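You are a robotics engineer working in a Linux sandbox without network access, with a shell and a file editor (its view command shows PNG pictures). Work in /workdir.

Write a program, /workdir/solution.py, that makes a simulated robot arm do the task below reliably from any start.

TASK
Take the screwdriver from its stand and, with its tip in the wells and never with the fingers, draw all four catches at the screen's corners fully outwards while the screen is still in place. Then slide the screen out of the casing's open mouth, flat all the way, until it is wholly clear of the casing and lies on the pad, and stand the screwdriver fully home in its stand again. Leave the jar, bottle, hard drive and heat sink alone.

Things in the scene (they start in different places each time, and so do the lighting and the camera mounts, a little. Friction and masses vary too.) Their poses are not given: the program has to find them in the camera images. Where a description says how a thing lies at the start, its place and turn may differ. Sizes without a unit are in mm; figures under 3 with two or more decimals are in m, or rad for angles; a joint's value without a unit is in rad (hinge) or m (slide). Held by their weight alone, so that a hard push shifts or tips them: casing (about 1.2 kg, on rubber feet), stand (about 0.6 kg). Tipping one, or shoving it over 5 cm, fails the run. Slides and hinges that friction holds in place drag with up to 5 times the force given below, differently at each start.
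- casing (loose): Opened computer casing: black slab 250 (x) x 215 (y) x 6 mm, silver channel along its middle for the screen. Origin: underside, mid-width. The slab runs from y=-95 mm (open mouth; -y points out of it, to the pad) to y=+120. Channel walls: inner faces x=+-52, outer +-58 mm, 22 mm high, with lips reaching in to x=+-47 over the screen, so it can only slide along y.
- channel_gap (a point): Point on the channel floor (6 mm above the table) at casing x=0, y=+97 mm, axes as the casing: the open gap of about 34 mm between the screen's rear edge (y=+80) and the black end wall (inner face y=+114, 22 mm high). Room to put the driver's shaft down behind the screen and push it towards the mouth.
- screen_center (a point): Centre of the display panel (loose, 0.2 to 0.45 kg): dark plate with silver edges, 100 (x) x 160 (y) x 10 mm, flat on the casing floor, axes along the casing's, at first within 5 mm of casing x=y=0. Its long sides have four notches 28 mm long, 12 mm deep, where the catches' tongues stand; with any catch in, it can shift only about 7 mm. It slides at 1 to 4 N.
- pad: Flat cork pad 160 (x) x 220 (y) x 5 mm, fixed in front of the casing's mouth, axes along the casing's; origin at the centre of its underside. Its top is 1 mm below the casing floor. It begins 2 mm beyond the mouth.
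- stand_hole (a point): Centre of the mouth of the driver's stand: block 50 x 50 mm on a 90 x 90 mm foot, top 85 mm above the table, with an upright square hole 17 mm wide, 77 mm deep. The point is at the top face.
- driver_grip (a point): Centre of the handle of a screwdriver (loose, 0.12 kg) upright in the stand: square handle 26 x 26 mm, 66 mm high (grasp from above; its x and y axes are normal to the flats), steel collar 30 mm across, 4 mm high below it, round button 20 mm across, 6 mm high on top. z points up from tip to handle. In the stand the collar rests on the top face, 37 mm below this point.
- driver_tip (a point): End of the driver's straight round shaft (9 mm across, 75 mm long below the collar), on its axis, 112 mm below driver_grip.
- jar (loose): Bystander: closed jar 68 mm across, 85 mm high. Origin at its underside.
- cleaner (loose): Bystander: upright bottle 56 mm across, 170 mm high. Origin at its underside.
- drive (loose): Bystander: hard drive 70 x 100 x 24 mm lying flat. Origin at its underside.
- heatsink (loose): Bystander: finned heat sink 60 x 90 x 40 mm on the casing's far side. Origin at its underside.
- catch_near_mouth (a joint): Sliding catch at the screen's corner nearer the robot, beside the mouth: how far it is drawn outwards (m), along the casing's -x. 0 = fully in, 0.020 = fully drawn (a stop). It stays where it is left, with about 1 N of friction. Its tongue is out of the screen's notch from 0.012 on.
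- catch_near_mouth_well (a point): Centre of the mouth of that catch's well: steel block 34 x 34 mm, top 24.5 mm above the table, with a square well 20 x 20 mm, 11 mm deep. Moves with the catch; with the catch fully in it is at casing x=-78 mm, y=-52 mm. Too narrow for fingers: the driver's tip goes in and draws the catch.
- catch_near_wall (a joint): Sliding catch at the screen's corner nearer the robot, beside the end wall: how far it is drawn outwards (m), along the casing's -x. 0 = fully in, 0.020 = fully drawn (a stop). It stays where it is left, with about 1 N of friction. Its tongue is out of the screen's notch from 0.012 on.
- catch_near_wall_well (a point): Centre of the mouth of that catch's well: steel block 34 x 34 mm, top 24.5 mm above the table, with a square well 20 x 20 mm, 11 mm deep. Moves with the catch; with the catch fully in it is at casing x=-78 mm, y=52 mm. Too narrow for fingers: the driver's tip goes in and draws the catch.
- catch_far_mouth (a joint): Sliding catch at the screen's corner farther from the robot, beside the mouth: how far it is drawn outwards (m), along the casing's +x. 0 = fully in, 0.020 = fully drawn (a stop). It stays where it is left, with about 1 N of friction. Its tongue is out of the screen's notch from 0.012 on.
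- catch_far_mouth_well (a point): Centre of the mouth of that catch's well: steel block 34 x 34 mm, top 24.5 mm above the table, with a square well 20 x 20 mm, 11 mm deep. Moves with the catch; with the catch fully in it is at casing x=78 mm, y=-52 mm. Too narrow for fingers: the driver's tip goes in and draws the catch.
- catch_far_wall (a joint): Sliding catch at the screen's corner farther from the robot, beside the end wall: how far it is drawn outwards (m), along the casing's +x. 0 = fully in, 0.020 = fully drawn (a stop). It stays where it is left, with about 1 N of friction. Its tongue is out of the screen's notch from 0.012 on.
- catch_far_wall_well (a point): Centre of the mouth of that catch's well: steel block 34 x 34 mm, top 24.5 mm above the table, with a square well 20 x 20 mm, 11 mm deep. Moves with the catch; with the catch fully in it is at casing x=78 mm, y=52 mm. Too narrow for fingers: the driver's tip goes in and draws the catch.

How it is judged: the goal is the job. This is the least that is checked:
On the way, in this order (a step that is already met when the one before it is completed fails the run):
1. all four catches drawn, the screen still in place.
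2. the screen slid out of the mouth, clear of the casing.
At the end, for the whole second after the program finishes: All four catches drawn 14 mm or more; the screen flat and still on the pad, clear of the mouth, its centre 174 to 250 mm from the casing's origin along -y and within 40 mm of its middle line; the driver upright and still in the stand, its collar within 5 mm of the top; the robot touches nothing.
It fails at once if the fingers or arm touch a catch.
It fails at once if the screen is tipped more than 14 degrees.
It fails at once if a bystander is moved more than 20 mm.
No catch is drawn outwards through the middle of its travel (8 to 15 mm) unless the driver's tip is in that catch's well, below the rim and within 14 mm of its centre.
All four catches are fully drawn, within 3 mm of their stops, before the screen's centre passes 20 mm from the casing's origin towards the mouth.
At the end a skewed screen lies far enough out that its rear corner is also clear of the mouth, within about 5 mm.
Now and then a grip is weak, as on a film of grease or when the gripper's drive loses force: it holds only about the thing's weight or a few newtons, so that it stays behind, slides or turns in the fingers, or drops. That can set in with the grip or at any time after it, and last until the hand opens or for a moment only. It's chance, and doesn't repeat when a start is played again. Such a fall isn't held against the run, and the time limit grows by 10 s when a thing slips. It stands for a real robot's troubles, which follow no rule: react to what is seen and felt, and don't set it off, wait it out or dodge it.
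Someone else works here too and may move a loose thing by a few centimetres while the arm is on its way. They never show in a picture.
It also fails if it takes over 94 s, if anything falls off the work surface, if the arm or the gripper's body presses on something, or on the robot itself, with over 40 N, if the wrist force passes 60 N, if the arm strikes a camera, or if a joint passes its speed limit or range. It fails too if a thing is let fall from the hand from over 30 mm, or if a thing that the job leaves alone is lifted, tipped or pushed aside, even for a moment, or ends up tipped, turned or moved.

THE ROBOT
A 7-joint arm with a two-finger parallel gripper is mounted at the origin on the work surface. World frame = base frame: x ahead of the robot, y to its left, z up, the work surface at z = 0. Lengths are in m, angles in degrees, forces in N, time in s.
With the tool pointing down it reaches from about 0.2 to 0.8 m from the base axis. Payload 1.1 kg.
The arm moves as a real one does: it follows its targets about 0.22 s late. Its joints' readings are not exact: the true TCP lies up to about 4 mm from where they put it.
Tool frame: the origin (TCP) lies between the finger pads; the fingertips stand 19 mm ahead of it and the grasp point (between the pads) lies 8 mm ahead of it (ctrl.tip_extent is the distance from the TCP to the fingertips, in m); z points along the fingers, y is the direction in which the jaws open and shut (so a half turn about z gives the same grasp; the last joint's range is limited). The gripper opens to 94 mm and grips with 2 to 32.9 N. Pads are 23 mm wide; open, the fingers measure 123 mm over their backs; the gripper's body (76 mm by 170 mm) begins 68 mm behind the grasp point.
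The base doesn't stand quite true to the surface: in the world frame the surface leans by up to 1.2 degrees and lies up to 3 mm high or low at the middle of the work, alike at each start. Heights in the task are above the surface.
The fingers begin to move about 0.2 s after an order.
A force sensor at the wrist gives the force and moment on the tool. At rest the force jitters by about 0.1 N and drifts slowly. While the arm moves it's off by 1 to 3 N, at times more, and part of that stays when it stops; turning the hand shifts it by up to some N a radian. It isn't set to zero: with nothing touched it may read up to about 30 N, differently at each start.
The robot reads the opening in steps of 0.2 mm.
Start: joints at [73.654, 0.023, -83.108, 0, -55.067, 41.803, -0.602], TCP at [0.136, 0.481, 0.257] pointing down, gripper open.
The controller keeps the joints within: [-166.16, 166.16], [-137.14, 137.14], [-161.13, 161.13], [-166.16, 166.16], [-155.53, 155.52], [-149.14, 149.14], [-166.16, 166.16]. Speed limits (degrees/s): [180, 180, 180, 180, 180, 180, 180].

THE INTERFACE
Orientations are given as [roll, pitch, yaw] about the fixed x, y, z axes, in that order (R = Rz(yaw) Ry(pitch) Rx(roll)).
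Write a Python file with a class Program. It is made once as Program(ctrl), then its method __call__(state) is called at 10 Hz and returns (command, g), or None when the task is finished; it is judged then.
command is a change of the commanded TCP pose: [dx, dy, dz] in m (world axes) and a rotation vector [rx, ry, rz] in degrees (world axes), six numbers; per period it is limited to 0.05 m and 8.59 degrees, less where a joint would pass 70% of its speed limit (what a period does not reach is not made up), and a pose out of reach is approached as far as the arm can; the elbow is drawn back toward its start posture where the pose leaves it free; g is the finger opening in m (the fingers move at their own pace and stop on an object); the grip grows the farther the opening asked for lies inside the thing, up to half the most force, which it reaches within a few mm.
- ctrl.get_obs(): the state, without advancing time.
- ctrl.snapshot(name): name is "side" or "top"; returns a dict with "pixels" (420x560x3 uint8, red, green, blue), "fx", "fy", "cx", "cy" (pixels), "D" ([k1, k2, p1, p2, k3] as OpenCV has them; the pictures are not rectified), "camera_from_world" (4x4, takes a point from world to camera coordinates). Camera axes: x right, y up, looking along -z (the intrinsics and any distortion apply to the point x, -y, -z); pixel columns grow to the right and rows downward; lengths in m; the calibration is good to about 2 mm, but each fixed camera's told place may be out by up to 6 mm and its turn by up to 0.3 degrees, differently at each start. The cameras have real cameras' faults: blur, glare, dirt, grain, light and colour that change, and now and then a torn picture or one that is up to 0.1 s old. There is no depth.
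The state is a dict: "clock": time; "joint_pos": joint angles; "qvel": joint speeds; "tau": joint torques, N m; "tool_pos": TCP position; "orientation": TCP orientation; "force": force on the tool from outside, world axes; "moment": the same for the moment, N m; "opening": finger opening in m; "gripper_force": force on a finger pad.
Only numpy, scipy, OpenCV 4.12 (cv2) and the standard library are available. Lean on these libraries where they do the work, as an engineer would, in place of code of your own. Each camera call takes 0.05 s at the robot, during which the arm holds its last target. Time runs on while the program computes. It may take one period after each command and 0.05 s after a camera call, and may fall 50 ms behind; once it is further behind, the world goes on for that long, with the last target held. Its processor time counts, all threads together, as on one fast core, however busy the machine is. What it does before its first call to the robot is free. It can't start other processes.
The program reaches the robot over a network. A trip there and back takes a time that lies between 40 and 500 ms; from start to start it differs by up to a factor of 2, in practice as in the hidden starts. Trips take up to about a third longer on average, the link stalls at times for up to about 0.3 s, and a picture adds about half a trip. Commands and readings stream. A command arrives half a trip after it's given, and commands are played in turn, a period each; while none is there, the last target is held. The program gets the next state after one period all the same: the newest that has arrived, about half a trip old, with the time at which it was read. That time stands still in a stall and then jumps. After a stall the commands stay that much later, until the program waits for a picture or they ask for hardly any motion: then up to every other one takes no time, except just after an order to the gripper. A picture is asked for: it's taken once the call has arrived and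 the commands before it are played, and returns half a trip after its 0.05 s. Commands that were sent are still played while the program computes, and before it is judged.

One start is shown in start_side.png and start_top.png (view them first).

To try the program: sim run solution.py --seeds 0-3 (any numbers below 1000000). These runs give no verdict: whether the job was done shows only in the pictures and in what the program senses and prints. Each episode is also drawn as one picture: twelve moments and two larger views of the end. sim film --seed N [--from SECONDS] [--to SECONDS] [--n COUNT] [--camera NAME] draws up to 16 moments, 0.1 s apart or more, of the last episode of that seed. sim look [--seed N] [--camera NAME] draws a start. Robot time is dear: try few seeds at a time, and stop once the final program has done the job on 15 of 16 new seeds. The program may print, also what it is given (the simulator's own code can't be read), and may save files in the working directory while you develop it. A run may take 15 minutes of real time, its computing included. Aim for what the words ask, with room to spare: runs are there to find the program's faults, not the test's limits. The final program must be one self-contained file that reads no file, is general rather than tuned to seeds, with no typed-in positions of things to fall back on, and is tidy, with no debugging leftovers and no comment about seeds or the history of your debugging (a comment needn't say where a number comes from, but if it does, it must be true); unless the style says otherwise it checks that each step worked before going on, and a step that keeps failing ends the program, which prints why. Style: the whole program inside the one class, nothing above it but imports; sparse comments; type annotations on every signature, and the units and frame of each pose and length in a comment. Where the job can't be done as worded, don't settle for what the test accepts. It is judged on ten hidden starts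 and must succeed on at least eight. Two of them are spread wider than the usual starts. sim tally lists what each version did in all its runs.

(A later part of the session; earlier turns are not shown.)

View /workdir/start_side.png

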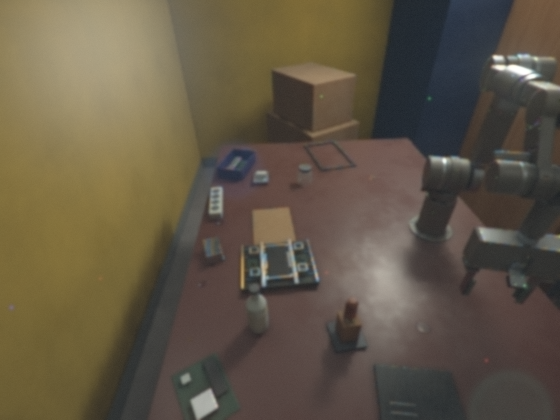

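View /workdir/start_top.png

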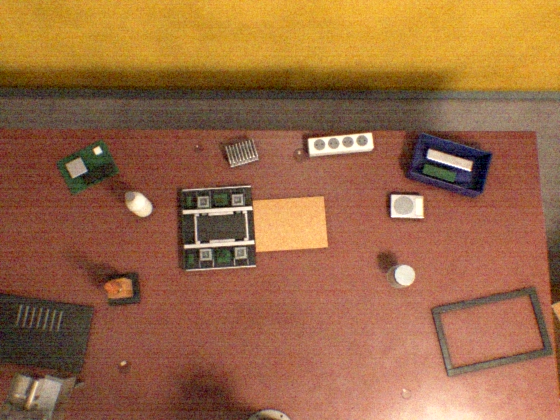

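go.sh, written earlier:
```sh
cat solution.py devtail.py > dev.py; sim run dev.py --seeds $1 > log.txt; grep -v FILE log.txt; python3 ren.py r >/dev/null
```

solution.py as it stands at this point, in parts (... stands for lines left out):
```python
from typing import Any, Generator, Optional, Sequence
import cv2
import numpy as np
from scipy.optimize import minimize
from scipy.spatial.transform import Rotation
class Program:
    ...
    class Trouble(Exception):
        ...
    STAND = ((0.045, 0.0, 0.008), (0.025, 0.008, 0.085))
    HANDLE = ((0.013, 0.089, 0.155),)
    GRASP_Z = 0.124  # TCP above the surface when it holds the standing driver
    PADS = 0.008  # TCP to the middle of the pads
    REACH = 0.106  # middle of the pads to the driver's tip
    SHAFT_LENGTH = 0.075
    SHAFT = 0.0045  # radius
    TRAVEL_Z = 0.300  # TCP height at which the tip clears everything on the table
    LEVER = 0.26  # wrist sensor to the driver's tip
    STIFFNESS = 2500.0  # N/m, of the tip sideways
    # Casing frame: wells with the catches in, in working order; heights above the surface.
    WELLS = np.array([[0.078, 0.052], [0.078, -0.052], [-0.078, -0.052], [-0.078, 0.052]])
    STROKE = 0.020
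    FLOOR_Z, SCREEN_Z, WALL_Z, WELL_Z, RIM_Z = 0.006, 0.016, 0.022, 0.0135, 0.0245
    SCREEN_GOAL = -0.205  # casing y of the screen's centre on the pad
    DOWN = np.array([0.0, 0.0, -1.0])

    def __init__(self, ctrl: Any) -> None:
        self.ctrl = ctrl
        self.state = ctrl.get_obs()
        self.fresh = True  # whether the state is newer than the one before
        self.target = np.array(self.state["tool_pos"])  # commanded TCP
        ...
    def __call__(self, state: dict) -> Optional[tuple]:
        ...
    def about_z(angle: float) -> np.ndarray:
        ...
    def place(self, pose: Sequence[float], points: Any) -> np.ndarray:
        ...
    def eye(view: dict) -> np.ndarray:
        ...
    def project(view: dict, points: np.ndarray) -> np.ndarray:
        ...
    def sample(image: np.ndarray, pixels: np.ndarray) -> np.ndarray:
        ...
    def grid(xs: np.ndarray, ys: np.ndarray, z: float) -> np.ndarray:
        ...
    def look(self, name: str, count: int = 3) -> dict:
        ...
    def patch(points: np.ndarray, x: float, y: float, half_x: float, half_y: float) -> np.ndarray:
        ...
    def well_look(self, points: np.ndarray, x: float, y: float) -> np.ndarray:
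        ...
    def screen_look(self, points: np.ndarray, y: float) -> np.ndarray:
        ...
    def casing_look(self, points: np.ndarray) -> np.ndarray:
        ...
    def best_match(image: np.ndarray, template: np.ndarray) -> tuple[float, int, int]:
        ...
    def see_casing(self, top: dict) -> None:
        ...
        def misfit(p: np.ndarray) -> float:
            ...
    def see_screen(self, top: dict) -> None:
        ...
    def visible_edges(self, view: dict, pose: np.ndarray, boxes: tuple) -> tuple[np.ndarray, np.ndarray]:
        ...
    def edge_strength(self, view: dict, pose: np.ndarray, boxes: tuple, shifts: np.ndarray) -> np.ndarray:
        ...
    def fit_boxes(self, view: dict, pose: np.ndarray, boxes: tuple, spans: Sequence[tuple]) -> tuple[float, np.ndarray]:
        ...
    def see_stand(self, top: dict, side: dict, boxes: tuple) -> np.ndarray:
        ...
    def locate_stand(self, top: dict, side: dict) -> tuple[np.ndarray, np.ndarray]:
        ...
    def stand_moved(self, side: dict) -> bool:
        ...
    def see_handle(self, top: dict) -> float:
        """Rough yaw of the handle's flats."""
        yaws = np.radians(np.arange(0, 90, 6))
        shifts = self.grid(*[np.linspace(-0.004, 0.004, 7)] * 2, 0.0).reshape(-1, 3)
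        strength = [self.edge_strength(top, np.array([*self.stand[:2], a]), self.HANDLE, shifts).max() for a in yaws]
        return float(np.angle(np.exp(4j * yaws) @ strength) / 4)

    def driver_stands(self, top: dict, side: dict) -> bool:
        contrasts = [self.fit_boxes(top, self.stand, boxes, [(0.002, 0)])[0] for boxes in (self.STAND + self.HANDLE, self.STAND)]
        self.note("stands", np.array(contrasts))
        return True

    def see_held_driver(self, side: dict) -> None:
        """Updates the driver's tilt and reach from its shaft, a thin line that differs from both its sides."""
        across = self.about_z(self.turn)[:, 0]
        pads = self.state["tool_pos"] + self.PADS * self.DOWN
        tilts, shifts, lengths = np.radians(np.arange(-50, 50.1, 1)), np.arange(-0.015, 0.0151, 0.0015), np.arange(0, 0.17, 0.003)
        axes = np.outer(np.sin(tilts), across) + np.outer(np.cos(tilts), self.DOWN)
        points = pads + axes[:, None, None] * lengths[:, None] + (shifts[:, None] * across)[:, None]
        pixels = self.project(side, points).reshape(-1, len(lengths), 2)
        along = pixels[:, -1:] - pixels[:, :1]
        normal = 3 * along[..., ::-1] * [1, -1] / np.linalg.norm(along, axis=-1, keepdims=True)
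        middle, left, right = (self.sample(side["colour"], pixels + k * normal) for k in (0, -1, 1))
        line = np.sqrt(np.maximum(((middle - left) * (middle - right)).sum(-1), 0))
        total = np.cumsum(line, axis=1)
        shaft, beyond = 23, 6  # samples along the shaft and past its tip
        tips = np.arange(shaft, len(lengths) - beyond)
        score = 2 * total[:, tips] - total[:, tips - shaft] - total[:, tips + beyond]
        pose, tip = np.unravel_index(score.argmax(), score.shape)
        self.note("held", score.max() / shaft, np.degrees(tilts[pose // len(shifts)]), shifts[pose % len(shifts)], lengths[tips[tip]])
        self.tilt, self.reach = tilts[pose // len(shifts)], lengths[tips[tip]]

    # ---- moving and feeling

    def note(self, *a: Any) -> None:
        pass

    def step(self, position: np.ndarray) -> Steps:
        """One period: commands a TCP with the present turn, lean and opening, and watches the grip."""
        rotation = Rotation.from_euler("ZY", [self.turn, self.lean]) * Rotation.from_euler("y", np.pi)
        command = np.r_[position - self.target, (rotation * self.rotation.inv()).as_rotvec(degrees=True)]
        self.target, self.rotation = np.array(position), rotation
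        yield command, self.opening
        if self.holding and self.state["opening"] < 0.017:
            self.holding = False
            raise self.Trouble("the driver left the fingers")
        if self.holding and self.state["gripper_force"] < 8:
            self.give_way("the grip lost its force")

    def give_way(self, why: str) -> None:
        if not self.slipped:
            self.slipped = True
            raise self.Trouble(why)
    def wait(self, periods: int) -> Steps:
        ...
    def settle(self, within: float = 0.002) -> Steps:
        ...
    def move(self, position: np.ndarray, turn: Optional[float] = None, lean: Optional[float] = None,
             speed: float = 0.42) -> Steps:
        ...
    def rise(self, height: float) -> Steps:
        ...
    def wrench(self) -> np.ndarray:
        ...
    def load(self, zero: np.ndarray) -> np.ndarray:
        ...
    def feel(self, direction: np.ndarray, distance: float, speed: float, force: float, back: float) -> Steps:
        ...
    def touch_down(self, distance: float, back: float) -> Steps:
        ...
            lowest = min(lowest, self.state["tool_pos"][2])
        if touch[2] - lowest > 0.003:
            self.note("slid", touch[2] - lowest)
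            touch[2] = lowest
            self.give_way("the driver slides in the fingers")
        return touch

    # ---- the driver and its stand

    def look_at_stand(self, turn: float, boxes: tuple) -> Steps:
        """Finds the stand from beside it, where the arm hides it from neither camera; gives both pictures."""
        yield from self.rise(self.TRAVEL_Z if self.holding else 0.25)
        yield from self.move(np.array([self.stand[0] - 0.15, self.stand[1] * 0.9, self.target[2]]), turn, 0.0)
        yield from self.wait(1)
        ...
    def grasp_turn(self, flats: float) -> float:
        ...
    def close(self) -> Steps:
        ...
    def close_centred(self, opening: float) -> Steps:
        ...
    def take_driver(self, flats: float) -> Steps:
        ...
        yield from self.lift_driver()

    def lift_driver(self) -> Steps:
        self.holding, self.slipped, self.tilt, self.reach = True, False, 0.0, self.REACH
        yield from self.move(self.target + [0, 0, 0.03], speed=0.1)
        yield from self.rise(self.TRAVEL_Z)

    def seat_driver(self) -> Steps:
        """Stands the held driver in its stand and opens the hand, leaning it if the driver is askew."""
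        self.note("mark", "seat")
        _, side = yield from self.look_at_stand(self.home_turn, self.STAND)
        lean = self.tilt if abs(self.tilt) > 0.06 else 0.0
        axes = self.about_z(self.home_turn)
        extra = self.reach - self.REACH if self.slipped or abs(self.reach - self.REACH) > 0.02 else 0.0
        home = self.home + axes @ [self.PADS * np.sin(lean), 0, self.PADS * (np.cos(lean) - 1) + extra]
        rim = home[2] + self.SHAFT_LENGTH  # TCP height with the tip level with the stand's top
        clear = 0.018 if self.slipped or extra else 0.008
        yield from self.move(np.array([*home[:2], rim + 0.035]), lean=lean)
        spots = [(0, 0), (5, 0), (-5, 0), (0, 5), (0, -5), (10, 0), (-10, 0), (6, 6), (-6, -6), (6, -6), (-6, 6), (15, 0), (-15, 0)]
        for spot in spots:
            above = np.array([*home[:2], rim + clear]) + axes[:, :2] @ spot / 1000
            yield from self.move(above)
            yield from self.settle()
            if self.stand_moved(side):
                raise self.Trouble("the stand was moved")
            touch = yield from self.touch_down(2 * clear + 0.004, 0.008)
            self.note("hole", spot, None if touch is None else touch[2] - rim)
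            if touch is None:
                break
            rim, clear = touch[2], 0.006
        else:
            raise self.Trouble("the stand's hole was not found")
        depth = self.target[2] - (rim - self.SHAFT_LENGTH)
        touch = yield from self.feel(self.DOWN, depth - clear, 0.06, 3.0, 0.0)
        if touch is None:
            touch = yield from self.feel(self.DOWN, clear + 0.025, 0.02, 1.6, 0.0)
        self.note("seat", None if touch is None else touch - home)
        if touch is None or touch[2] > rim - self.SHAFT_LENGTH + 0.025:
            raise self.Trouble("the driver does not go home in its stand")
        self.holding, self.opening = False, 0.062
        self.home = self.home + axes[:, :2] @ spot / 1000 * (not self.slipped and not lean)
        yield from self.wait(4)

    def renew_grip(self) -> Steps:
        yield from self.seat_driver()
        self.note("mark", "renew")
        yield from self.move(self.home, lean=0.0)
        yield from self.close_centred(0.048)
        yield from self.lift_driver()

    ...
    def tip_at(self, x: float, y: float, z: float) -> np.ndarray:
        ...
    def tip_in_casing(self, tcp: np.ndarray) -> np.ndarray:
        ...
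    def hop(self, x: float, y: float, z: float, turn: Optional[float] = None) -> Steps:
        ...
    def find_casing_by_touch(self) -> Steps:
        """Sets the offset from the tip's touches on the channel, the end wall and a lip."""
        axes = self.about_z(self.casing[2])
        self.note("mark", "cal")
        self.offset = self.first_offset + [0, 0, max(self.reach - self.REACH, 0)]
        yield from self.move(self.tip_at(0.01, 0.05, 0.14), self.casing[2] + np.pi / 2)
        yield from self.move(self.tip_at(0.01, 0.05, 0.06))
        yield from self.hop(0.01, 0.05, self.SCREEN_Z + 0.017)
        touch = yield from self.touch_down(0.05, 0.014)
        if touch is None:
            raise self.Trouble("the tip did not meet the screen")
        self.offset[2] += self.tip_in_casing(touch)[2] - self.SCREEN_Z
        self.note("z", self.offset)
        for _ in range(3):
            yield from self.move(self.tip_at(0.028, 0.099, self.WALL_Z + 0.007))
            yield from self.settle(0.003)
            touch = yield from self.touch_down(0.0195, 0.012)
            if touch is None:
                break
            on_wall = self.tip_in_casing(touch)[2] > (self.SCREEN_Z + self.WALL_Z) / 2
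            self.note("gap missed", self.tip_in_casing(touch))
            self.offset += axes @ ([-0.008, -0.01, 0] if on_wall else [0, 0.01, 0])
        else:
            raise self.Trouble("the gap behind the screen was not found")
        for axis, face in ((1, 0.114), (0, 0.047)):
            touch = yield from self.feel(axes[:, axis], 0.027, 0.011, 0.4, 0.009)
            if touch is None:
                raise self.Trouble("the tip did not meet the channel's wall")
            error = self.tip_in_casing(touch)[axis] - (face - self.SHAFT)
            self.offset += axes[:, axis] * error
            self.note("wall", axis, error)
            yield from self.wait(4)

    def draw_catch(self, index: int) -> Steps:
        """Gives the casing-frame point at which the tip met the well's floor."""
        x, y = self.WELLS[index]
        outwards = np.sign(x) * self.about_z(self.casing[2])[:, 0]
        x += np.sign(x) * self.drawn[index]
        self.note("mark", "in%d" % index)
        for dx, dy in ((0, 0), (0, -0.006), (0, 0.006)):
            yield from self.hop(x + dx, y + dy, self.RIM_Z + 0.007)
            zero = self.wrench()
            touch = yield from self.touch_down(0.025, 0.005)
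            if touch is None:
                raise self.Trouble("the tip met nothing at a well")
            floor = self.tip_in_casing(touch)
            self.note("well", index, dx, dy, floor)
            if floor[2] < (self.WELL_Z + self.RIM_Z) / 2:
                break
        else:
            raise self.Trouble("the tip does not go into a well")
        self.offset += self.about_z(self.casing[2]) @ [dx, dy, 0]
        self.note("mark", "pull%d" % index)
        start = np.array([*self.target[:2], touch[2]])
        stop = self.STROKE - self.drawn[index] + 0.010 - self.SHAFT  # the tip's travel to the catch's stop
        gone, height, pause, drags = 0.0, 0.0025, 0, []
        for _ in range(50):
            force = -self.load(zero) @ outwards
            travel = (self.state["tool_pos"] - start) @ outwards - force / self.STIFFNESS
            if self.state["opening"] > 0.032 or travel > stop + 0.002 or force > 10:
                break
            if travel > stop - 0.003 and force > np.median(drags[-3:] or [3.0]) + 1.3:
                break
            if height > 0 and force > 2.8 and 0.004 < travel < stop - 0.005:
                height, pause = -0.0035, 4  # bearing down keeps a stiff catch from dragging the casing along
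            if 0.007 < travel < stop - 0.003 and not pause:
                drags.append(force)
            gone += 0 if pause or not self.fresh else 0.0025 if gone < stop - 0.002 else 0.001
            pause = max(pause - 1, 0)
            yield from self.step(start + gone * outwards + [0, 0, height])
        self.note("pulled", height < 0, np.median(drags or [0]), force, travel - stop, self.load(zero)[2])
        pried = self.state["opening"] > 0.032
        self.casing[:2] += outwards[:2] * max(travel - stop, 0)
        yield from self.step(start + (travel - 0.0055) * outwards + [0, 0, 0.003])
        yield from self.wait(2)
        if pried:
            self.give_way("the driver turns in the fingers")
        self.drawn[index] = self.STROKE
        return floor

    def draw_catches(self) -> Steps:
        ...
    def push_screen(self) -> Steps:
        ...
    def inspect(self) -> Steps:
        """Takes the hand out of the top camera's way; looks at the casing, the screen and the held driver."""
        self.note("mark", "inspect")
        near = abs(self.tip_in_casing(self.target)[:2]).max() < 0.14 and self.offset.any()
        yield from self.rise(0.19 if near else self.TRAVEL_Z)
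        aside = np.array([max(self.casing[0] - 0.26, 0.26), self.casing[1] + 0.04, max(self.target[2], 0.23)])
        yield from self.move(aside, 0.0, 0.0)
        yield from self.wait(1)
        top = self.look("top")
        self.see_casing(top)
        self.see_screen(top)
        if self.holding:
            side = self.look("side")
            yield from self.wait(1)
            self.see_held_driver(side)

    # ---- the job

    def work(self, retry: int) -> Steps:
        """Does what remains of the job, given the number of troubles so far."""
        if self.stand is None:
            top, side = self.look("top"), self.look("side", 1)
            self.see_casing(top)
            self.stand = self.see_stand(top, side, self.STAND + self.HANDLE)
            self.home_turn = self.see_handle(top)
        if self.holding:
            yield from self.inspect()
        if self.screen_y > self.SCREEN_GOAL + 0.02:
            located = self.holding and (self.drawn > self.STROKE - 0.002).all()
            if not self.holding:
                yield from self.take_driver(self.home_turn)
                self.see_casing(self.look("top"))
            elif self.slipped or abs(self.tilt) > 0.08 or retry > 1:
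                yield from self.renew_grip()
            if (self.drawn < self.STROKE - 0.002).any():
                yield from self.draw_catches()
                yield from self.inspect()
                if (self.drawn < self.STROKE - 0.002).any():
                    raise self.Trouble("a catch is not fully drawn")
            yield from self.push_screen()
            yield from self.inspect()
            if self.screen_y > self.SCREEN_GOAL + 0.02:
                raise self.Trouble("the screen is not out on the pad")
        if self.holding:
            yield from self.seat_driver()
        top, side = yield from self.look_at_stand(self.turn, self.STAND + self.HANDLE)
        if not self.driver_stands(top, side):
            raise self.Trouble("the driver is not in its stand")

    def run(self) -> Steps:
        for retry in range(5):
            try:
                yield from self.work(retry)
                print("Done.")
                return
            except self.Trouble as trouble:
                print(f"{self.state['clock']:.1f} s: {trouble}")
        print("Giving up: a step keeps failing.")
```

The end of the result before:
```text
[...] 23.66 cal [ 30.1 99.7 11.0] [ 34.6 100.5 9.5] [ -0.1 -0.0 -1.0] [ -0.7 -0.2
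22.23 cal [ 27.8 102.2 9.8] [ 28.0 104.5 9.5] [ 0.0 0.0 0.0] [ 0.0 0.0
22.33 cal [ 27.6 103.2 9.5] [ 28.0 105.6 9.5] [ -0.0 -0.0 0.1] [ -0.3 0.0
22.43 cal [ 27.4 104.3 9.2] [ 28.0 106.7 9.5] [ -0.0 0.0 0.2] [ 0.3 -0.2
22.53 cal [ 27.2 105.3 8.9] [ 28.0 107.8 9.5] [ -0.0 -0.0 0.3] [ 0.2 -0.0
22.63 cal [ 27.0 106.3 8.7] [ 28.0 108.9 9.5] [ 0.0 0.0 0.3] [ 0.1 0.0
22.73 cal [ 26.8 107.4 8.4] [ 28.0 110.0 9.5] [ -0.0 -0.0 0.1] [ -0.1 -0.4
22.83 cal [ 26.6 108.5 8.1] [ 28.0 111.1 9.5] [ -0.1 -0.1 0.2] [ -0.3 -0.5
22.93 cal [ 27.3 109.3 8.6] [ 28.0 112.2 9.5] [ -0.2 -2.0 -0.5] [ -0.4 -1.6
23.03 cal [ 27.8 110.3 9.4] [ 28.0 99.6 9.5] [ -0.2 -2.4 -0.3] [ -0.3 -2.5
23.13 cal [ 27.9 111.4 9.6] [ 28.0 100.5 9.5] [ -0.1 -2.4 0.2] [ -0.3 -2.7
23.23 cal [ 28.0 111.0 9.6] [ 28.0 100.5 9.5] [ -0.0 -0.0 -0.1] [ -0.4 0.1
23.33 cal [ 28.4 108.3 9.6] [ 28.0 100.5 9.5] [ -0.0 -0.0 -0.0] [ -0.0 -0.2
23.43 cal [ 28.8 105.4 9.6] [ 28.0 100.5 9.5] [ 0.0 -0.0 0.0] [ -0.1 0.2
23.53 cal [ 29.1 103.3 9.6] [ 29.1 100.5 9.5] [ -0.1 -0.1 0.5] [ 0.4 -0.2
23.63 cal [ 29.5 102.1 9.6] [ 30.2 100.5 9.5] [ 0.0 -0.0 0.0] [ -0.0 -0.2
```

```bash
cd /workdir; python3 - <<'E'
s=open('solution.py').read()
def between(a,b,new):
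    global s
    i=s.index(a); j=s.index(b,i); s=s[:i]+new+s[j:]
def rep(a,b):
    global s
    assert a in s,a; s=s.replace(a,b)
between("    def driver_stands","    # ---- moving and feeling",'''    def driver_stands(self, top: dict, side: dict) -> bool:
        """Weighs the handle's orange, from above and from the side, against the dark of an open hole."""

        def colour(view: dict, pose: np.ndarray, points: np.ndarray) -> np.ndarray:
            return self.sample(view["colour"], self.project(view, self.place(pose, points))).mean((0, 1))

        spot = self.grid(*[np.linspace(-0.004, 0.004, 3)] * 2, 0.0)
        face = colour(top, self.stand, np.delete(5 * spot.reshape(1, 9, 3), 4, 1) + [0, 0, 0.085])
        hole = colour(top, self.stand, spot + [0, 0, 0.085]) - face
        button = colour(top, self.stand, 1.7 * spot + [0, 0, 0.158]) - face
        foot = self.fit_boxes(side, self.stand, self.STAND, [(0.018, 0), (0.006, 0)])[1] * [1, 1, 0]
        left, middle, right = (colour(side, foot, np.linspace([[x, 0, 0.12]], [[x, 0, 0.15]], 6)) for x in (-0.028, 0, 0.028))
        evidence = hole @ [1, 0, 0.6] + button @ [2, 2, 0] + (2 * middle - left - right)[2]
        self.note("stands", evidence)
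        return evidence > 0

    def see_held_driver(self, side: dict) -> None:
        """Updates the driver's tilt and reach from its shaft, a thin line that differs from both its sides."""
        across = self.about_z(self.turn)[:, 0]
        tilts, shifts = np.meshgrid(np.radians(np.arange(-50, 51)), np.linspace(-0.009, 0.009, 13))
        tilts, shifts, lengths = tilts.ravel(), shifts.ravel(), np.arange(0.012, 0.175, 0.003)
        pads = self.state["tool_pos"] + self.PADS * self.DOWN + np.outer(shifts, across)
        axes = np.outer(np.sin(tilts), across) + np.outer(np.cos(tilts), self.DOWN)
        pixels = self.project(side, pads[:, None] + axes[:, None] * lengths[:, None])
        along = pixels[:, -1:] - pixels[:, :1]
        normal = 3 * along[..., ::-1] * [1, -1] / np.linalg.norm(along, axis=-1, keepdims=True)
        left, middle, right = (self.sample(side["colour"], pixels + k * normal) for k in (-1, 0, 1))
        line = np.linalg.norm(2 * middle - left - right, axis=-1) - np.linalg.norm(left - right, axis=-1)
        total = np.cumsum(np.sqrt(np.maximum(line, 0)), axis=1)
        shaft, beyond = 20, 5  # samples along the shaft and past its tip
        tips = np.arange(shaft + 1, len(lengths) - beyond)
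        score = (2 * total[:, tips] - total[:, tips - shaft] - total[:, tips + beyond]) * (1 - (shifts[:, None] / 0.04) ** 2)
        best, tip = np.unravel_index(score.argmax(), score.shape)
        gain = score.max() / score[abs(tilts - self.tilt) < 0.02].max()
        self.note("held", score.max() / shaft, gain, np.degrees([tilts[best], self.tilt]), shifts[best], lengths[tips[tip]])
        if gain > (1.08 if self.slipped else 1.25):
            self.tilt, self.slipped = tilts[best], True
        if self.slipped or lengths[tips[tip]] > self.REACH + 0.025:
            self.reach = lengths[tips[tip]]

''')
between("    def feel(","    # ---- the driver and its stand",'''    def feel(self, direction: np.ndarray, distance: float, speed: float, force: float, back: float,
             comply: float = 0.0) -> Steps:
        """Advances until resisted, then backs off; gives the TCP at the touch, or None.

        `comply` (m per N and period) lets sideways forces steer a descent.
        """
        start, zero, gone, idle = self.target, self.wrench(), 0.0, 0
        while idle < 8:
            ahead = (self.target - self.state["tool_pos"]) @ direction
            if gone >= distance and ahead < 0.002:
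                break
            if gone < distance and self.fresh and ahead < 0.004 + 0.35 * speed:
                gone, idle = min(distance, gone + speed / 10), 0
            elif self.fresh:
                idle += 1
            yield from self.step(start + gone * direction)
            load = self.load(zero)
            if -load @ direction > force:
                touch = self.state["tool_pos"].copy()
                if not direction[2]:
                    touch -= direction * min(-load @ direction / self.STIFFNESS, speed / 10)
                yield from self.step(start + ((touch - start) @ direction - back) * direction)
                return touch
            start = start + comply * self.fresh * np.clip(load, -2, 2) * (abs(load) > 0.4) * [1, 1, 0]
        return None

    def overshoot(self, direction: np.ndarray, zero: np.ndarray, periods: int) -> Steps:
        """Follows the arm's run past a touch; gives (advance along the direction, load) per period."""
        samples = []
        for _ in range(periods + 1):
            samples.append((self.state["tool_pos"] @ direction, self.load(zero)))
            if len(samples) <= periods:
                yield from self.wait(1)
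        return samples

    def touch_down(self, distance: float, back: float) -> Steps:
        """Lowers the tip on to something; gives the TCP there, or None. Notices a driver that slides."""
        zero, bottom = self.wrench(), self.target[2] - distance
        for _ in range(3):
            touch = yield from self.feel(self.DOWN, self.target[2] - bottom, 0.025, 1.6, back)
            if touch is None:
                return None
            samples = yield from self.overshoot(self.DOWN, zero, 2)
            pressed = max([-touch[2]] + [depth for depth, load in samples if load[2] > 1.2])
            depth, load = max(samples, key=lambda sample: sample[0])
            if depth < pressed + 0.002:
                break
            # The tip only grazed an edge: step away from it and go on down.
            self.note("grazed", load)
            yield from self.step(self.target + 0.0025 * load * [1, 1, 0] / max(np.linalg.norm(load[:2]), 0.3))
            yield from self.settle()
        if pressed + touch[2] > 0.003:
            self.note("slid", pressed + touch[2])
            touch[2] = -pressed
            self.give_way("the driver slides in the fingers")
        return touch

''')
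between("    def seat_driver","    def renew_grip",'''    def seat_driver(self) -> Steps:
        """Stands the held driver in its stand, the hand leaning to keep it upright, and lets go."""
        self.note("mark", "seat")
        _, side = yield from self.look_at_stand(self.home_turn, self.STAND)
        axes = self.about_z(self.home_turn)
        home = self.home + self.PADS * axes @ [np.sin(self.tilt), 0, np.cos(self.tilt) - 1]
        rim = home[2] + self.SHAFT_LENGTH  # TCP height with the tip level with the stand's top
        high = rim + max(self.reach - self.REACH, 0) + (0.018 if self.slipped else 0.009)
        low = rim - (0.028 if self.slipped else 0.012)
        yield from self.move(np.array([*home[:2], high + 0.025]), lean=self.tilt)
        self.slipped = True  # a weak grip is no reason to stop any more
        for spot in self.SEARCH:
            shift = axes[:, :2] @ spot
            yield from self.move(np.array([*home[:2], high]) + shift)
            yield from self.settle()
            if self.stand_moved(side):
                raise self.Trouble("the stand was moved")
            touch = yield from self.touch_down(high - low, 0.008)
            self.note("hole", spot, None if touch is None else touch[2] - rim)
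            if touch is None:
                break
            high, low = touch[2] + 0.006, touch[2] - 0.012
        else:
            raise self.Trouble("the stand's hole was not found")
        quick = min(0.052, self.target[2] - home[2] - max(self.reach - self.REACH, 0) - 0.008)
        touch = yield from self.feel(self.DOWN, max(quick, 0), 0.06, 3.0, 0.0, 0.0005)
        if touch is None:
            touch = yield from self.feel(self.DOWN, self.target[2] - home[2] + 0.028, 0.02, 1.6, 0.0, 0.0005)
        self.note("seat", None if touch is None else touch - home)
        if touch is None:
            raise self.Trouble("the driver does not go home in its stand")
        self.holding, self.opening = False, 0.062
        yield from self.wait(4)

''')
rep('''    DOWN = np.array''','''    # Hand frame: where to try for the stand's hole. The driver can only turn along x.
    SEARCH = np.array([(0, 0), (5, 0), (-5, 0), (0, 5), (0, -5), (10, 0), (-10, 0), (6, 6), (-6, -6), (6, -6),
                       (-6, 6), (15, 0), (-15, 0)]) / 1000
    DOWN = np.array''')
between("            touch = yield from self.feel(axes[:, axis]","    def draw_catch(",'''            direction, zero = axes[:, axis], self.wrench()
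            touch = yield from self.feel(direction, 0.027, 0.011, 0.4, 0.009)
            if touch is None:
                self.slipped = True
                raise self.Trouble("the tip did not meet the channel's wall")
            samples = yield from self.overshoot(direction, zero, 4)
            if axis == 1:  # running past the touch turns the driver a little between the pads
                turned = max(at + load @ direction / self.STIFFNESS for at, load in samples if load @ direction < -0.2 or at is samples[0][0])
                turned = max(turned - touch @ direction, 0)
                self.tilt -= turned / self.REACH
                touch += turned * direction
            error = self.tip_in_casing(touch)[axis] - (face - self.SHAFT)
            self.offset += direction * error
            self.note("wall", axis, error, turned)

''')
rep('''            side = self.look("side")
            yield from self.wait(1)
            self.see_held_driver(side)
''','''            side = self.look("side", 3 if self.slipped else 1)
            self.state = self.ctrl.get_obs()
            self.see_held_driver(side)
''')
rep('''            located = self.holding and (self.drawn > self.STROKE - 0.002).all()
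''','')
rep("elif self.slipped or abs(self.tilt) > 0.08 or retry > 1:","elif self.slipped or retry > 1:")
rep('''        near = abs(''','''        yield from self.move(np.array([*self.state["tool_pos"][:2], self.target[2] + 0.002])) if False else ()
        near = abs(''') if 0 else None
rep('''                print(f"{self.state['clock']:.1f} s: {trouble}")
''','''                print(f"{self.state['clock']:.1f} s: {trouble}")
            if self.holding:
                yield from self.back_out()
''')
rep('''    # ---- the job
''','''    # ---- the job

    def back_out(self) -> Steps:
        """Stops pushing on whatever the tip touches; a lost driver is left for `work` to find."""
        lag = self.target - self.state["tool_pos"]
        try:
            if np.linalg.norm(lag) < 0.03:
                yield from self.move(self.target - lag * [1, 1, 0] + [0, 0, 0.02], speed=0.1)
        except self.Trouble as trouble:
            print(trouble)
''')
open('solution.py','w').write(s)
E
bash go.sh 12-23 2>&1| grep -vE "well . 0 0|plane|floor|drawn,| turn |stereo|stand \[|shift 0.9.* 0 0|moved \[-? ?0.00[0-2].* -?0.00[0-2]| pulled | screen |printed"
```

```text
seed 12: ran (70.72 s, 0.54 s of it while the program computed)
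  peaks (forces smoothed over 0.04 s; joint_speed as a share of its limit): {'wrist_N': 17.09, 'joint_speed': 0.5}
    0.0 casing [ 0.5548  0.1502 -0.2313] 0.9103 [0.5 4.  0.5 0.5]
    1.9 stands 1.0397
    6.6 met 0.0456 -0.1952
    7.7 met 0.0344 0.1072
    9.3 close 0.0259 0.0 [ 0.0039  0.0214 -0.8473]
    13.4 close 0.0259 0.0 [-0.051   0.0667 -0.3667]
    13.4 offset [-0.0008 -0.0054  0.114 ] [ 0.0002 -0.0056  0.124 ]
    14.5 casing [ 0.5548  0.1502 -0.2315] 0.9154 [0.5 4.  0.5 0.5]
    18.6 z [-0.0008 -0.0054  0.1186]
    22.8 wall 1 0.0029 0.0004
    24.8 wall 0 -0.0016 0.0004
    47.6 casing [ 0.554   0.1503 -0.2295] 0.8833 [20.  20.  19.5 19.5]
    48.3 held 0.3997 1.0051 [-3.     -0.2382] 0.003 0.105
    58.0 casing [ 0.5545  0.1523 -0.2294] 0.8795 [20.  20.  19.5 19.5]
    58.5 held 0.2887 1.0519 [-3.     -0.2382] 0.003 0.111
    64.3 hole [0. 0.] None
    66.6 seat [0.0006 0.0007 0.0008]
    68.6 stands 0.9276
    Done.
seed 13: ran (69.68 s, 0.47 s of it while the program computed)
  peaks (forces smoothed over 0.04 s; joint_speed as a share of its limit): {'wrist_N': 18.26, 'joint_speed': 0.48}
    0.0 casing [ 0.5323  0.1399 -0.1708] 0.8993 [4.  1.  2.5 2.5]
    2.3 stands 0.7729
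    7.8 close 0.0259 -0.0011 [ 0.1758 -0.3868  2.0275]
    11.7 close 0.0259 0.0 [-0.0671  0.0435  0.0311]
    11.7 offset [-0.0029 -0.0002  0.114 ] [-0.0002 -0.0011  0.124 ]
    12.8 casing [ 0.5324  0.1399 -0.1704] 0.9096 [4.  1.  2.  2.5]
    17.0 z [-0.0029 -0.0002  0.1199]
    20.4 wall 1 -0.0063 0.0014
    22.5 wall 0 -0.0023 0.0014
    46.3 casing [ 0.5322  0.1401 -0.1664] 0.8734 [20.5 20.5 20.  20. ]
    47.1 held 0.2316 1.0113 [-4.     -0.7383] 0.0045 0.102
    56.7 casing [ 0.5321  0.1387 -0.1673] 0.8646 [20.  20.5 20.  20. ]
    57.3 held 0.3543 1.0777 [-8.     -0.7383] 0.0045 0.108
    62.8 hole [0. 0.] None
    65.4 seat [0.0005 0.0007 0.0004]
    67.4 stands 0.6537
    Done.
seed 14: ran (68.16 s, 0.09 s of it while the program computed)
  peaks (forces smoothed over 0.04 s; joint_speed as a share of its limit): {'wrist_N': 17.82, 'joint_speed': 0.45}
    0.0 casing [ 0.5606 -0.0218  0.2533] 0.9026 [4. 2. 3. 4.]
    2.1 moved [-0.0002  0.      0.01  ]
    2.1 stands 0.8327
    6.9 met 0.0366 -1.1947
    8.5 close 0.0259 0.0027 [ 0.2791 -0.091   0.6182]
    12.7 close 0.0259 -0.0008 [0.0066 0.0218 0.0961]
    12.7 offset [ 0.0045 -0.004   0.114 ] [ 0.0003 -0.0027  0.124 ]
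    13.8 casing [ 0.5606 -0.0218  0.2539] 0.8763 [4. 2. 3. 4.]
    18.5 z [ 0.0045 -0.004   0.1144]
    22.1 wall 1 -0.0027 0.0003
    24.0 wall 0 -0.0025 0.0003
    45.8 casing [ 0.5607 -0.0218  0.2549] 0.8249 [20.  20.5 19.  19. ]
    46.4 held 0.3369 1.0134 [ 3.     -0.1611] 0.0015 0.105
    55.9 casing [ 0.561  -0.0227  0.2544] 0.8701 [20.  20.  19.5 19. ]
    56.5 held 0.3447 1.1045 [10.     -0.1611] -0.006 0.081
    58.4 moved [0.     0.0025 0.01  ]
    62.0 hole [0. 0.] None
    64.3 seat [0.0009 0.     0.0009]
    66.3 moved [ 0.     -0.0005  0.    ]
    66.3 stands 0.7981
    Done.
seed 15: ran (85.14 s, 0.78 s of it while the program computed)
  peaks (forces smoothed over 0.04 s; joint_speed as a share of its limit): {'wrist_N': 16.22, 'joint_speed': 0.58}
    0.0 casing [ 0.5329  0.0114 -0.3191] 0.9216 [1.5 1.5 0.5 1. ]
    1.9 stands 0.9698
    6.6 met 0.0452 -0.1272
    7.5 met 0.036 0.1312
    9.2 close 0.0259 0.0 [-0.0662 -0.0124  0.0687]
    13.6 close 0.0259 -0.003 [-0.1341  0.0415  0.2198]
    13.6 offset [ 0.0021 -0.0051  0.114 ] [ 0.002  -0.0051  0.124 ]
    13.7 s: the grip lost its force
    14.4 GRIP inspect 0.0 0.0185
    14.5 GRIP inspect 0.0 0.0111
    14.6 s: the driver left the fingers
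    16.1 stands 0.4324
    20.7 met 0.0452 -0.1254
    21.6 met 0.036 0.1191
    22.6 close 0.035 0.0 [-0.038   0.0805 -1.39  ]
    25.3 met 0.0422 -0.9154
    26.5 met 0.0342 0.9423
    28.3 close 0.0275 0.0 [-0.3149  0.289   1.6637]
    28.3 offset [-0.0026 -0.0069  0.114 ] [-0.0026 -0.0069  0.124 ]
    29.4 casing [ 0.5329  0.0114 -0.3196] 0.9222 [1.5 1.5 0.5 1. ]
    33.7 z [-0.0026 -0.0069  0.1146]
    37.6 wall 1 0.0018 0.0011
    40.1 wall 0 0.0036 0.0011
    45.2 GRIP pull0 16.2914 0.0261
    63.2 casing [ 0.5321  0.0121 -0.3162] 0.8835 [20.  20.  19.5 19.5]
    63.7 held 0.3119 1.0372 [ 3.     -0.5765] -0.0015 0.111
    73.2 casing [ 0.5327  0.0136 -0.3164] 0.8877 [20.  20.  19.5 19.5]
    73.7 held 0.3337 1.1516 [11.     -0.5765] -0.009 0.087
    78.8 hole [0. 0.] None
    81.1 seat [0.0007 0.0004 0.0008]
    83.1 moved [ 0.0018 -0.     -0.0067]
    83.1 stands 0.9318
    Done.
seed 16: ran (69.56 s, 0.78 s of it while the program computed)
  peaks (forces smoothed over 0.04 s; joint_speed as a share of its limit): {'wrist_N': 18.09, 'joint_speed': 0.51}
    0.0 casing [ 0.5663  0.1412 -0.1106] 0.8549 [4.5 5.5 3.5 1. ]
    2.6 stands 1.0427
    8.2 close 0.0259 0.0008 [0.4806 0.4145 0.9955]
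    12.1 close 0.0259 0.0023 [-0.1274 -0.055   3.254 ]
    12.1 offset [0.0032 0.001  0.114 ] [-0.0011  0.0022  0.124 ]
    13.2 casing [ 0.5663  0.1413 -0.1075] 0.8781 [5.  5.  4.  0.5]
    17.5 z [0.0032 0.001  0.1125]
    22.1 wall 1 0.0078 0.0001
    24.2 wall 0 -0.0002 0.0001
    47.5 casing [ 0.5663  0.1412 -0.108 ] 0.8516 [20.5 20.5 20.  20. ]
    48.0 held 0.3983 1.007 [ 2.     -0.0509] 0.0045 0.096
    57.5 casing [ 0.5668  0.1439 -0.1076] 0.8559 [20. 20. 20. 20.]
    58.1 held 0.4752 1.0 [ 1.     -0.0509] 0.0045 0.099
    59.6 moved [ 0.     -0.0013  0.    ]
    63.1 hole [0. 0.] None
    65.4 seat [0.0001 0.0006 0.0005]
    67.4 stands 0.9178
    Done.
seed 17: ran (69.09 s, 0.08 s of it while the program computed)
  peaks (forces smoothed over 0.04 s; joint_speed as a share of its limit): {'wrist_N': 18.0, 'joint_speed': 0.5}
    0.0 casing [ 0.5351  0.0989 -0.095 ] 0.9194 [2.5 3.5 0.5 3. ]
    2.0 moved [0. 0. 0.]
    2.0 stands 0.8883
    3.6 stand shift 0.8582 0 -1
    6.9 met 0.0372 -0.1331
    7.8 met 0.033 0.1348
    9.2 close 0.0259 0.0 [-0.0669 -0.0341 -1.2181]
    13.1 close 0.0259 -0.0011 [-0.0004 -0.417   0.2876]
    13.1 offset [ 0.005  -0.0038  0.114 ] [ 0.0006 -0.0023  0.124 ]
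    14.2 casing [ 0.535   0.0988 -0.0938] 0.916 [2.5 4.  0.5 2.5]
    18.5 z [ 0.005  -0.0038  0.1198]
    22.3 wall 1 -0.003 0.0011
    24.8 wall 0 0.0032 0.0011
    46.6 casing [ 0.5352  0.0989 -0.0944] 0.9147 [19.5 20.  19.5 19.5]
    47.2 held 0.3686 1.0066 [ 1.     -0.6112] -0.0015 0.105
    56.8 casing [ 0.5355  0.1005 -0.0947] 0.9035 [19.5 19.5 19.5 20. ]
    57.4 held 0.4393 1.0 [-1.     -0.6112] 0.0 0.111
    59.2 moved [ 0.0005 -0.     -0.    ]
    61.5 stand shift 0.8547 0 0
    62.9 hole [0. 0.] None
    65.2 seat [0.0003 0.0006 0.001 ]
    67.2 stands 0.5049
    Done.
seed 18: ran (67.97 s, 0.07 s of it while the program computed)
  peaks (forces smoothed over 0.04 s; joint_speed as a share of its limit): {'wrist_N': 18.75, 'joint_speed': 0.46}
    0.0 casing [ 0.5162  0.0816 -0.296 ] 0.9066 [4.  2.5 4.  1.5]
    2.2 stands 0.6846
    4.0 stand shift 0.9656 1 0
    7.9 close 0.0259 -0.0024 [-0.1515 -0.7246  1.2002]
    11.8 close 0.0259 0.0 [ 0.0556  0.0504 -0.1783]
    11.8 offset [-0.0004 -0.0024  0.114 ] [-0.0005 -0.0024  0.124 ]
    12.9 casing [ 0.5161  0.0815 -0.2955] 0.8925 [4.  2.5 4.  1.5]
    17.6 z [-0.0004 -0.0024  0.1104]
    21.3 wall 1 -0.0025 0.0003
    23.5 wall 0 0.0003 0.0003
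    45.3 casing [ 0.5164  0.0815 -0.2968] 0.8788 [19.5 19.5 20.  20. ]
    45.9 held 0.3265 1.0 [ 0.     -0.1689] 0.0 0.126
    55.6 casing [ 0.5164  0.0815 -0.2971] 0.8789 [19.5 19.5 20.  20. ]
    56.3 held 0.3066 1.0373 [-5.     -0.1689] 0.0045 0.12
    61.7 hole [0. 0.] None
    64.0 seat [ 0.0002  0.0004 -0.0002]
    66.0 moved [ 0.     -0.0007 -0.01  ]
    66.0 stands 0.452
    Done.
seed 19: ran (88.18 s, 0.16 s of it while the program computed)
  peaks (forces smoothed over 0.04 s; joint_speed as a share of its limit): {'wrist_N': 20.85, 'joint_speed': 0.48}
    0.0 casing [ 0.6115  0.1251 -0.3051] 0.9102 [2.5 3.5 3.  2. ]
    1.7 moved [ 0.     -0.0005  0.    ]
    1.7 stands 0.7948
    7.2 close 0.0267 0.0 [0.1799 0.4372 1.7522]
    10.3 met 0.0432 0.1057
    11.8 close 0.0259 -0.003 [ 0.7722  0.1317 -0.0554]
    11.8 offset [-0.0017 -0.004   0.114 ] [-0.0046 -0.0032  0.124 ]
    11.9 s: the grip lost its force
    12.6 GRIP inspect 0.0 0.0161
    12.7 s: the driver left the fingers
    14.2 stands 0.918
    19.7 close 0.0259 -0.0026 [1.3968 0.6441 2.0271]
    23.3 met 0.0342 1.9855
    24.7 close 0.0259 -0.0016 [ 0.2117  0.215  -0.0172]
    24.7 offset [ 0.0026 -0.0043  0.114 ] [-0.0001 -0.0036  0.124 ]
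    25.8 casing [ 0.6116  0.1251 -0.3052] 0.9208 [2.5 3.5 3.5 2. ]
    30.2 z [ 0.0026 -0.0043  0.1186]
    33.8 wall 1 -0.0041 0.0003
    35.6 wall 0 -0.004 0.0003
    58.3 casing [ 0.6116  0.1251 -0.3052] 0.8867 [20.  20.  19.  19.5]
    59.0 held 0.4501 1.0092 [ 2.     -0.1842] 0.0015 0.114
    68.7 casing [ 0.6115  0.1241 -0.3043] 0.8787 [20.  19.5 19.5 19.5]
    69.3 held 0.4559 1.0 [ 0.     -0.1842] 0.003 0.114
    75.2 hole [0. 0.] 0.0002
    77.4 hole [0.005 0.   ] 0.0001
    79.5 hole [-0.005  0.   ] 0.0004
    81.8 hole [0.    0.005] None
    84.2 seat [-0.0035 -0.0029  0.0009]
    86.2 stands 0.7407
    Done.
seed 20: ran (98.4 s, 0.13 s of it while the program computed)
  peaks (forces smoothed over 0.04 s; joint_speed as a share of its limit): {'wrist_N': 16.51, 'joint_speed': 0.48}
    0.0 casing [0.5036 0.1001 0.0138] 0.9167 [4. 4. 3. 3.]
    3.1 moved [0.     0.0005 0.    ]
    3.1 stands 0.5219
    7.7 met 0.0422 -0.2154
    8.8 met 0.0342 0.2182
    10.2 close 0.0259 -0.0026 [-0.2126 -0.1347 -0.2029]
    13.3 met 0.0422 0.1577
    14.5 met 0.0342 -0.1814
    16.3 close 0.0259 0.003 [-0.3829  0.2152  0.5058]
    16.3 offset [0.0003 0.0075 0.114 ] [-0.005   0.0082  0.124 ]
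    17.5 casing [0.5036 0.1001 0.0138] 0.9211 [4. 4. 3. 3.]
    22.4 z [0.0003 0.0075 0.1109]
    27.1 s: the tip did not meet the channel's wall
    29.4 casing [0.5036 0.1002 0.0154] 0.8997 [4.5 4.  3.  3. ]
    30.2 held 0.4653 1.1098 [-9.  0.] 0.0045 0.099
    36.8 hole [0. 0.] None
    38.7 seat [ 0.0005  0.0001 -0.0011]
    41.4 close 0.0259 0.0 [0.1162 0.2457 0.6784]
    47.2 z [0.0003 0.0075 0.1109]
    51.2 wall 1 0.0023 0.0014
    53.5 wall 0 0.0016 0.0014
    76.3 casing [0.5036 0.1001 0.0145] 0.8988 [20.  20.  19.5 19.5]
    76.8 held 0.485 1.0 [-1.     -0.7687] 0.006 0.099
    86.2 casing [0.5037 0.1027 0.0153] 0.8782 [20.  20.  19.5 19.5]
    86.7 held 0.4164 1.0 [-1.     -0.7687] 0.0045 0.102
    88.9 moved [0. 0. 0.]
    92.3 hole [0. 0.] None
    94.5 seat [0.0003 0.0006 0.0011]
    96.5 moved [-0.0008  0.     -0.01  ]
    96.5 stands 0.6537
    Done.
seed 21: ran (74.84 s, 0.09 s of it while the program computed)
  peaks (forces smoothed over 0.04 s; joint_speed as a share of its limit): {'wrist_N': 14.15, 'joint_speed': 0.48}
    0.0 casing [ 0.5615  0.1907 -0.2923] 0.9091 [1.5 2.5 2.5 2.5]
    3.2 stands 0.6112
    4.7 stand shift 0.7998 0 1
    8.5 close 0.0273 -0.0016 [0.0276 0.0344 1.1211]
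    11.8 met 0.0366 -1.0294
    13.2 close 0.0259 0.0027 [-0.0327  0.0573 -0.7454]
    13.2 offset [-0.0066 -0.0022  0.114 ] [-0.001  -0.0029  0.124 ]
    14.4 casing [ 0.5616  0.1907 -0.2925] 0.9208 [1.5 2.5 2.5 2.5]
    19.2 z [-0.0066 -0.0022  0.119 ]
    22.5 wall 1 -0.0064 0.0012
    24.8 wall 0 0.0009 0.0012
    46.2 casing [ 0.5616  0.1906 -0.2917] 0.8905 [20.5 20.5 20.  20. ]
    46.7 held 0.2789 1.1159 [-50.      -0.6278] 0.003 0.156
    56.4 casing [ 0.5612  0.1891 -0.2914] 0.9002 [20.5 20.  20.  20. ]
    56.9 held 0.3393 1.0914 [-12.      -0.6278] 0.009 0.084
    59.3 moved [-0.0005  0.003  -0.0267]
    61.6 stand shift 0.8066 0 0
    64.9 grazed [ 0.2424 -0.8671  0.0131]
    67.3 hole [0. 0.] None
    71.0 seat [ 0.001  -0.002   0.0009]
    73.0 stands 0.5751
    Done.
seed 22: ran (70.33 s, 0.08 s of it while the program computed)
  peaks (forces smoothed over 0.04 s; joint_speed as a share of its limit): {'wrist_N': 16.25, 'joint_speed': 0.5}
    0.0 casing [0.5802 0.0666 0.1004] 0.8459 [2.5 4.  3.  4. ]
    2.4 moved [ 0.      0.     -0.0133]
    2.4 stands 0.9343
    8.1 close 0.0281 -0.001 [-0.1766 -0.1127  0.5907]
    11.9 close 0.0287 -0.0022 [-0.1272  0.173   0.8824]
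    14.4 close 0.0259 0.0 [-0.0432  0.1165  0.3632]
    14.4 offset [-0.0026 -0.0002  0.114 ] [-0.0007 -0.0007  0.124 ]
    15.3 GRIP take 16.4502 0.0259
    15.6 casing [0.5802 0.0666 0.1001] 0.8537 [2.5 4.5 3.  4. ]
    19.9 z [-0.0026 -0.0002  0.1173]
    23.7 wall 1 0.0004 0.0018
    26.1 wall 0 0.0025 0.0018
    48.5 casing [0.5795 0.0666 0.1013] 0.7961 [20.5 20.5 19.5 19.5]
    49.1 held 0.3353 1.0 [-1.     -0.9727] 0.0 0.111
    58.6 casing [0.5798 0.0644 0.1031] 0.8502 [20.5 20.5 20.  19.5]
    59.1 held 0.2922 1.0 [-2.     -0.9727] 0.0 0.114
    60.8 moved [0.     0.     0.0133]
    64.4 hole [0. 0.] None
    66.5 seat [0.0006 0.0008 0.0046]
    68.5 stands 1.057
    Done.
seed 23: ran (67.72 s, 0.68 s of it while the program computed)
  peaks (forces smoothed over 0.04 s; joint_speed as a share of its limit): {'wrist_N': 18.66, 'joint_speed': 0.46}
    0.0 casing [ 0.536   0.0425 -0.2761] 0.9293 [1.5 2.  3.5 2. ]
    2.4 stands 0.757
    4.1 stand shift 0.9806 1 0
    7.6 close 0.033 0.0 [0.2307 0.3702 1.7498]
    11.4 close 0.0267 0.0014 [-0.0715  0.1946 -0.0248]
    11.4 offset [-0.0049  0.0016  0.114 ] [-0.0011  0.0009  0.124 ]
    12.5 casing [ 0.536   0.0425 -0.2761] 0.9335 [1.5 2.  3.5 2. ]
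    17.0 z [-0.0049  0.0016  0.1104]
    20.9 wall 1 0.0015 0.0007
    23.3 wall 0 0.0034 0.0007
    45.8 casing [ 0.5361  0.0425 -0.2754] 0.9182 [20.  20.  19.  19.5]
    46.3 held 0.3577 1.123 [12.    -0.394] -0.0075 0.084
    55.8 casing [ 0.5356  0.0407 -0.2757] 0.9216 [20.  20.  19.  19.5]
    56.2 held 0.3112 1.0377 [12.    -0.394] -0.0075 0.084
    61.5 hole [0. 0.] None
    63.7 seat [ 0.0002  0.0005 -0.0002]
    65.7 stands 0.6844
    Done.
12 run
```

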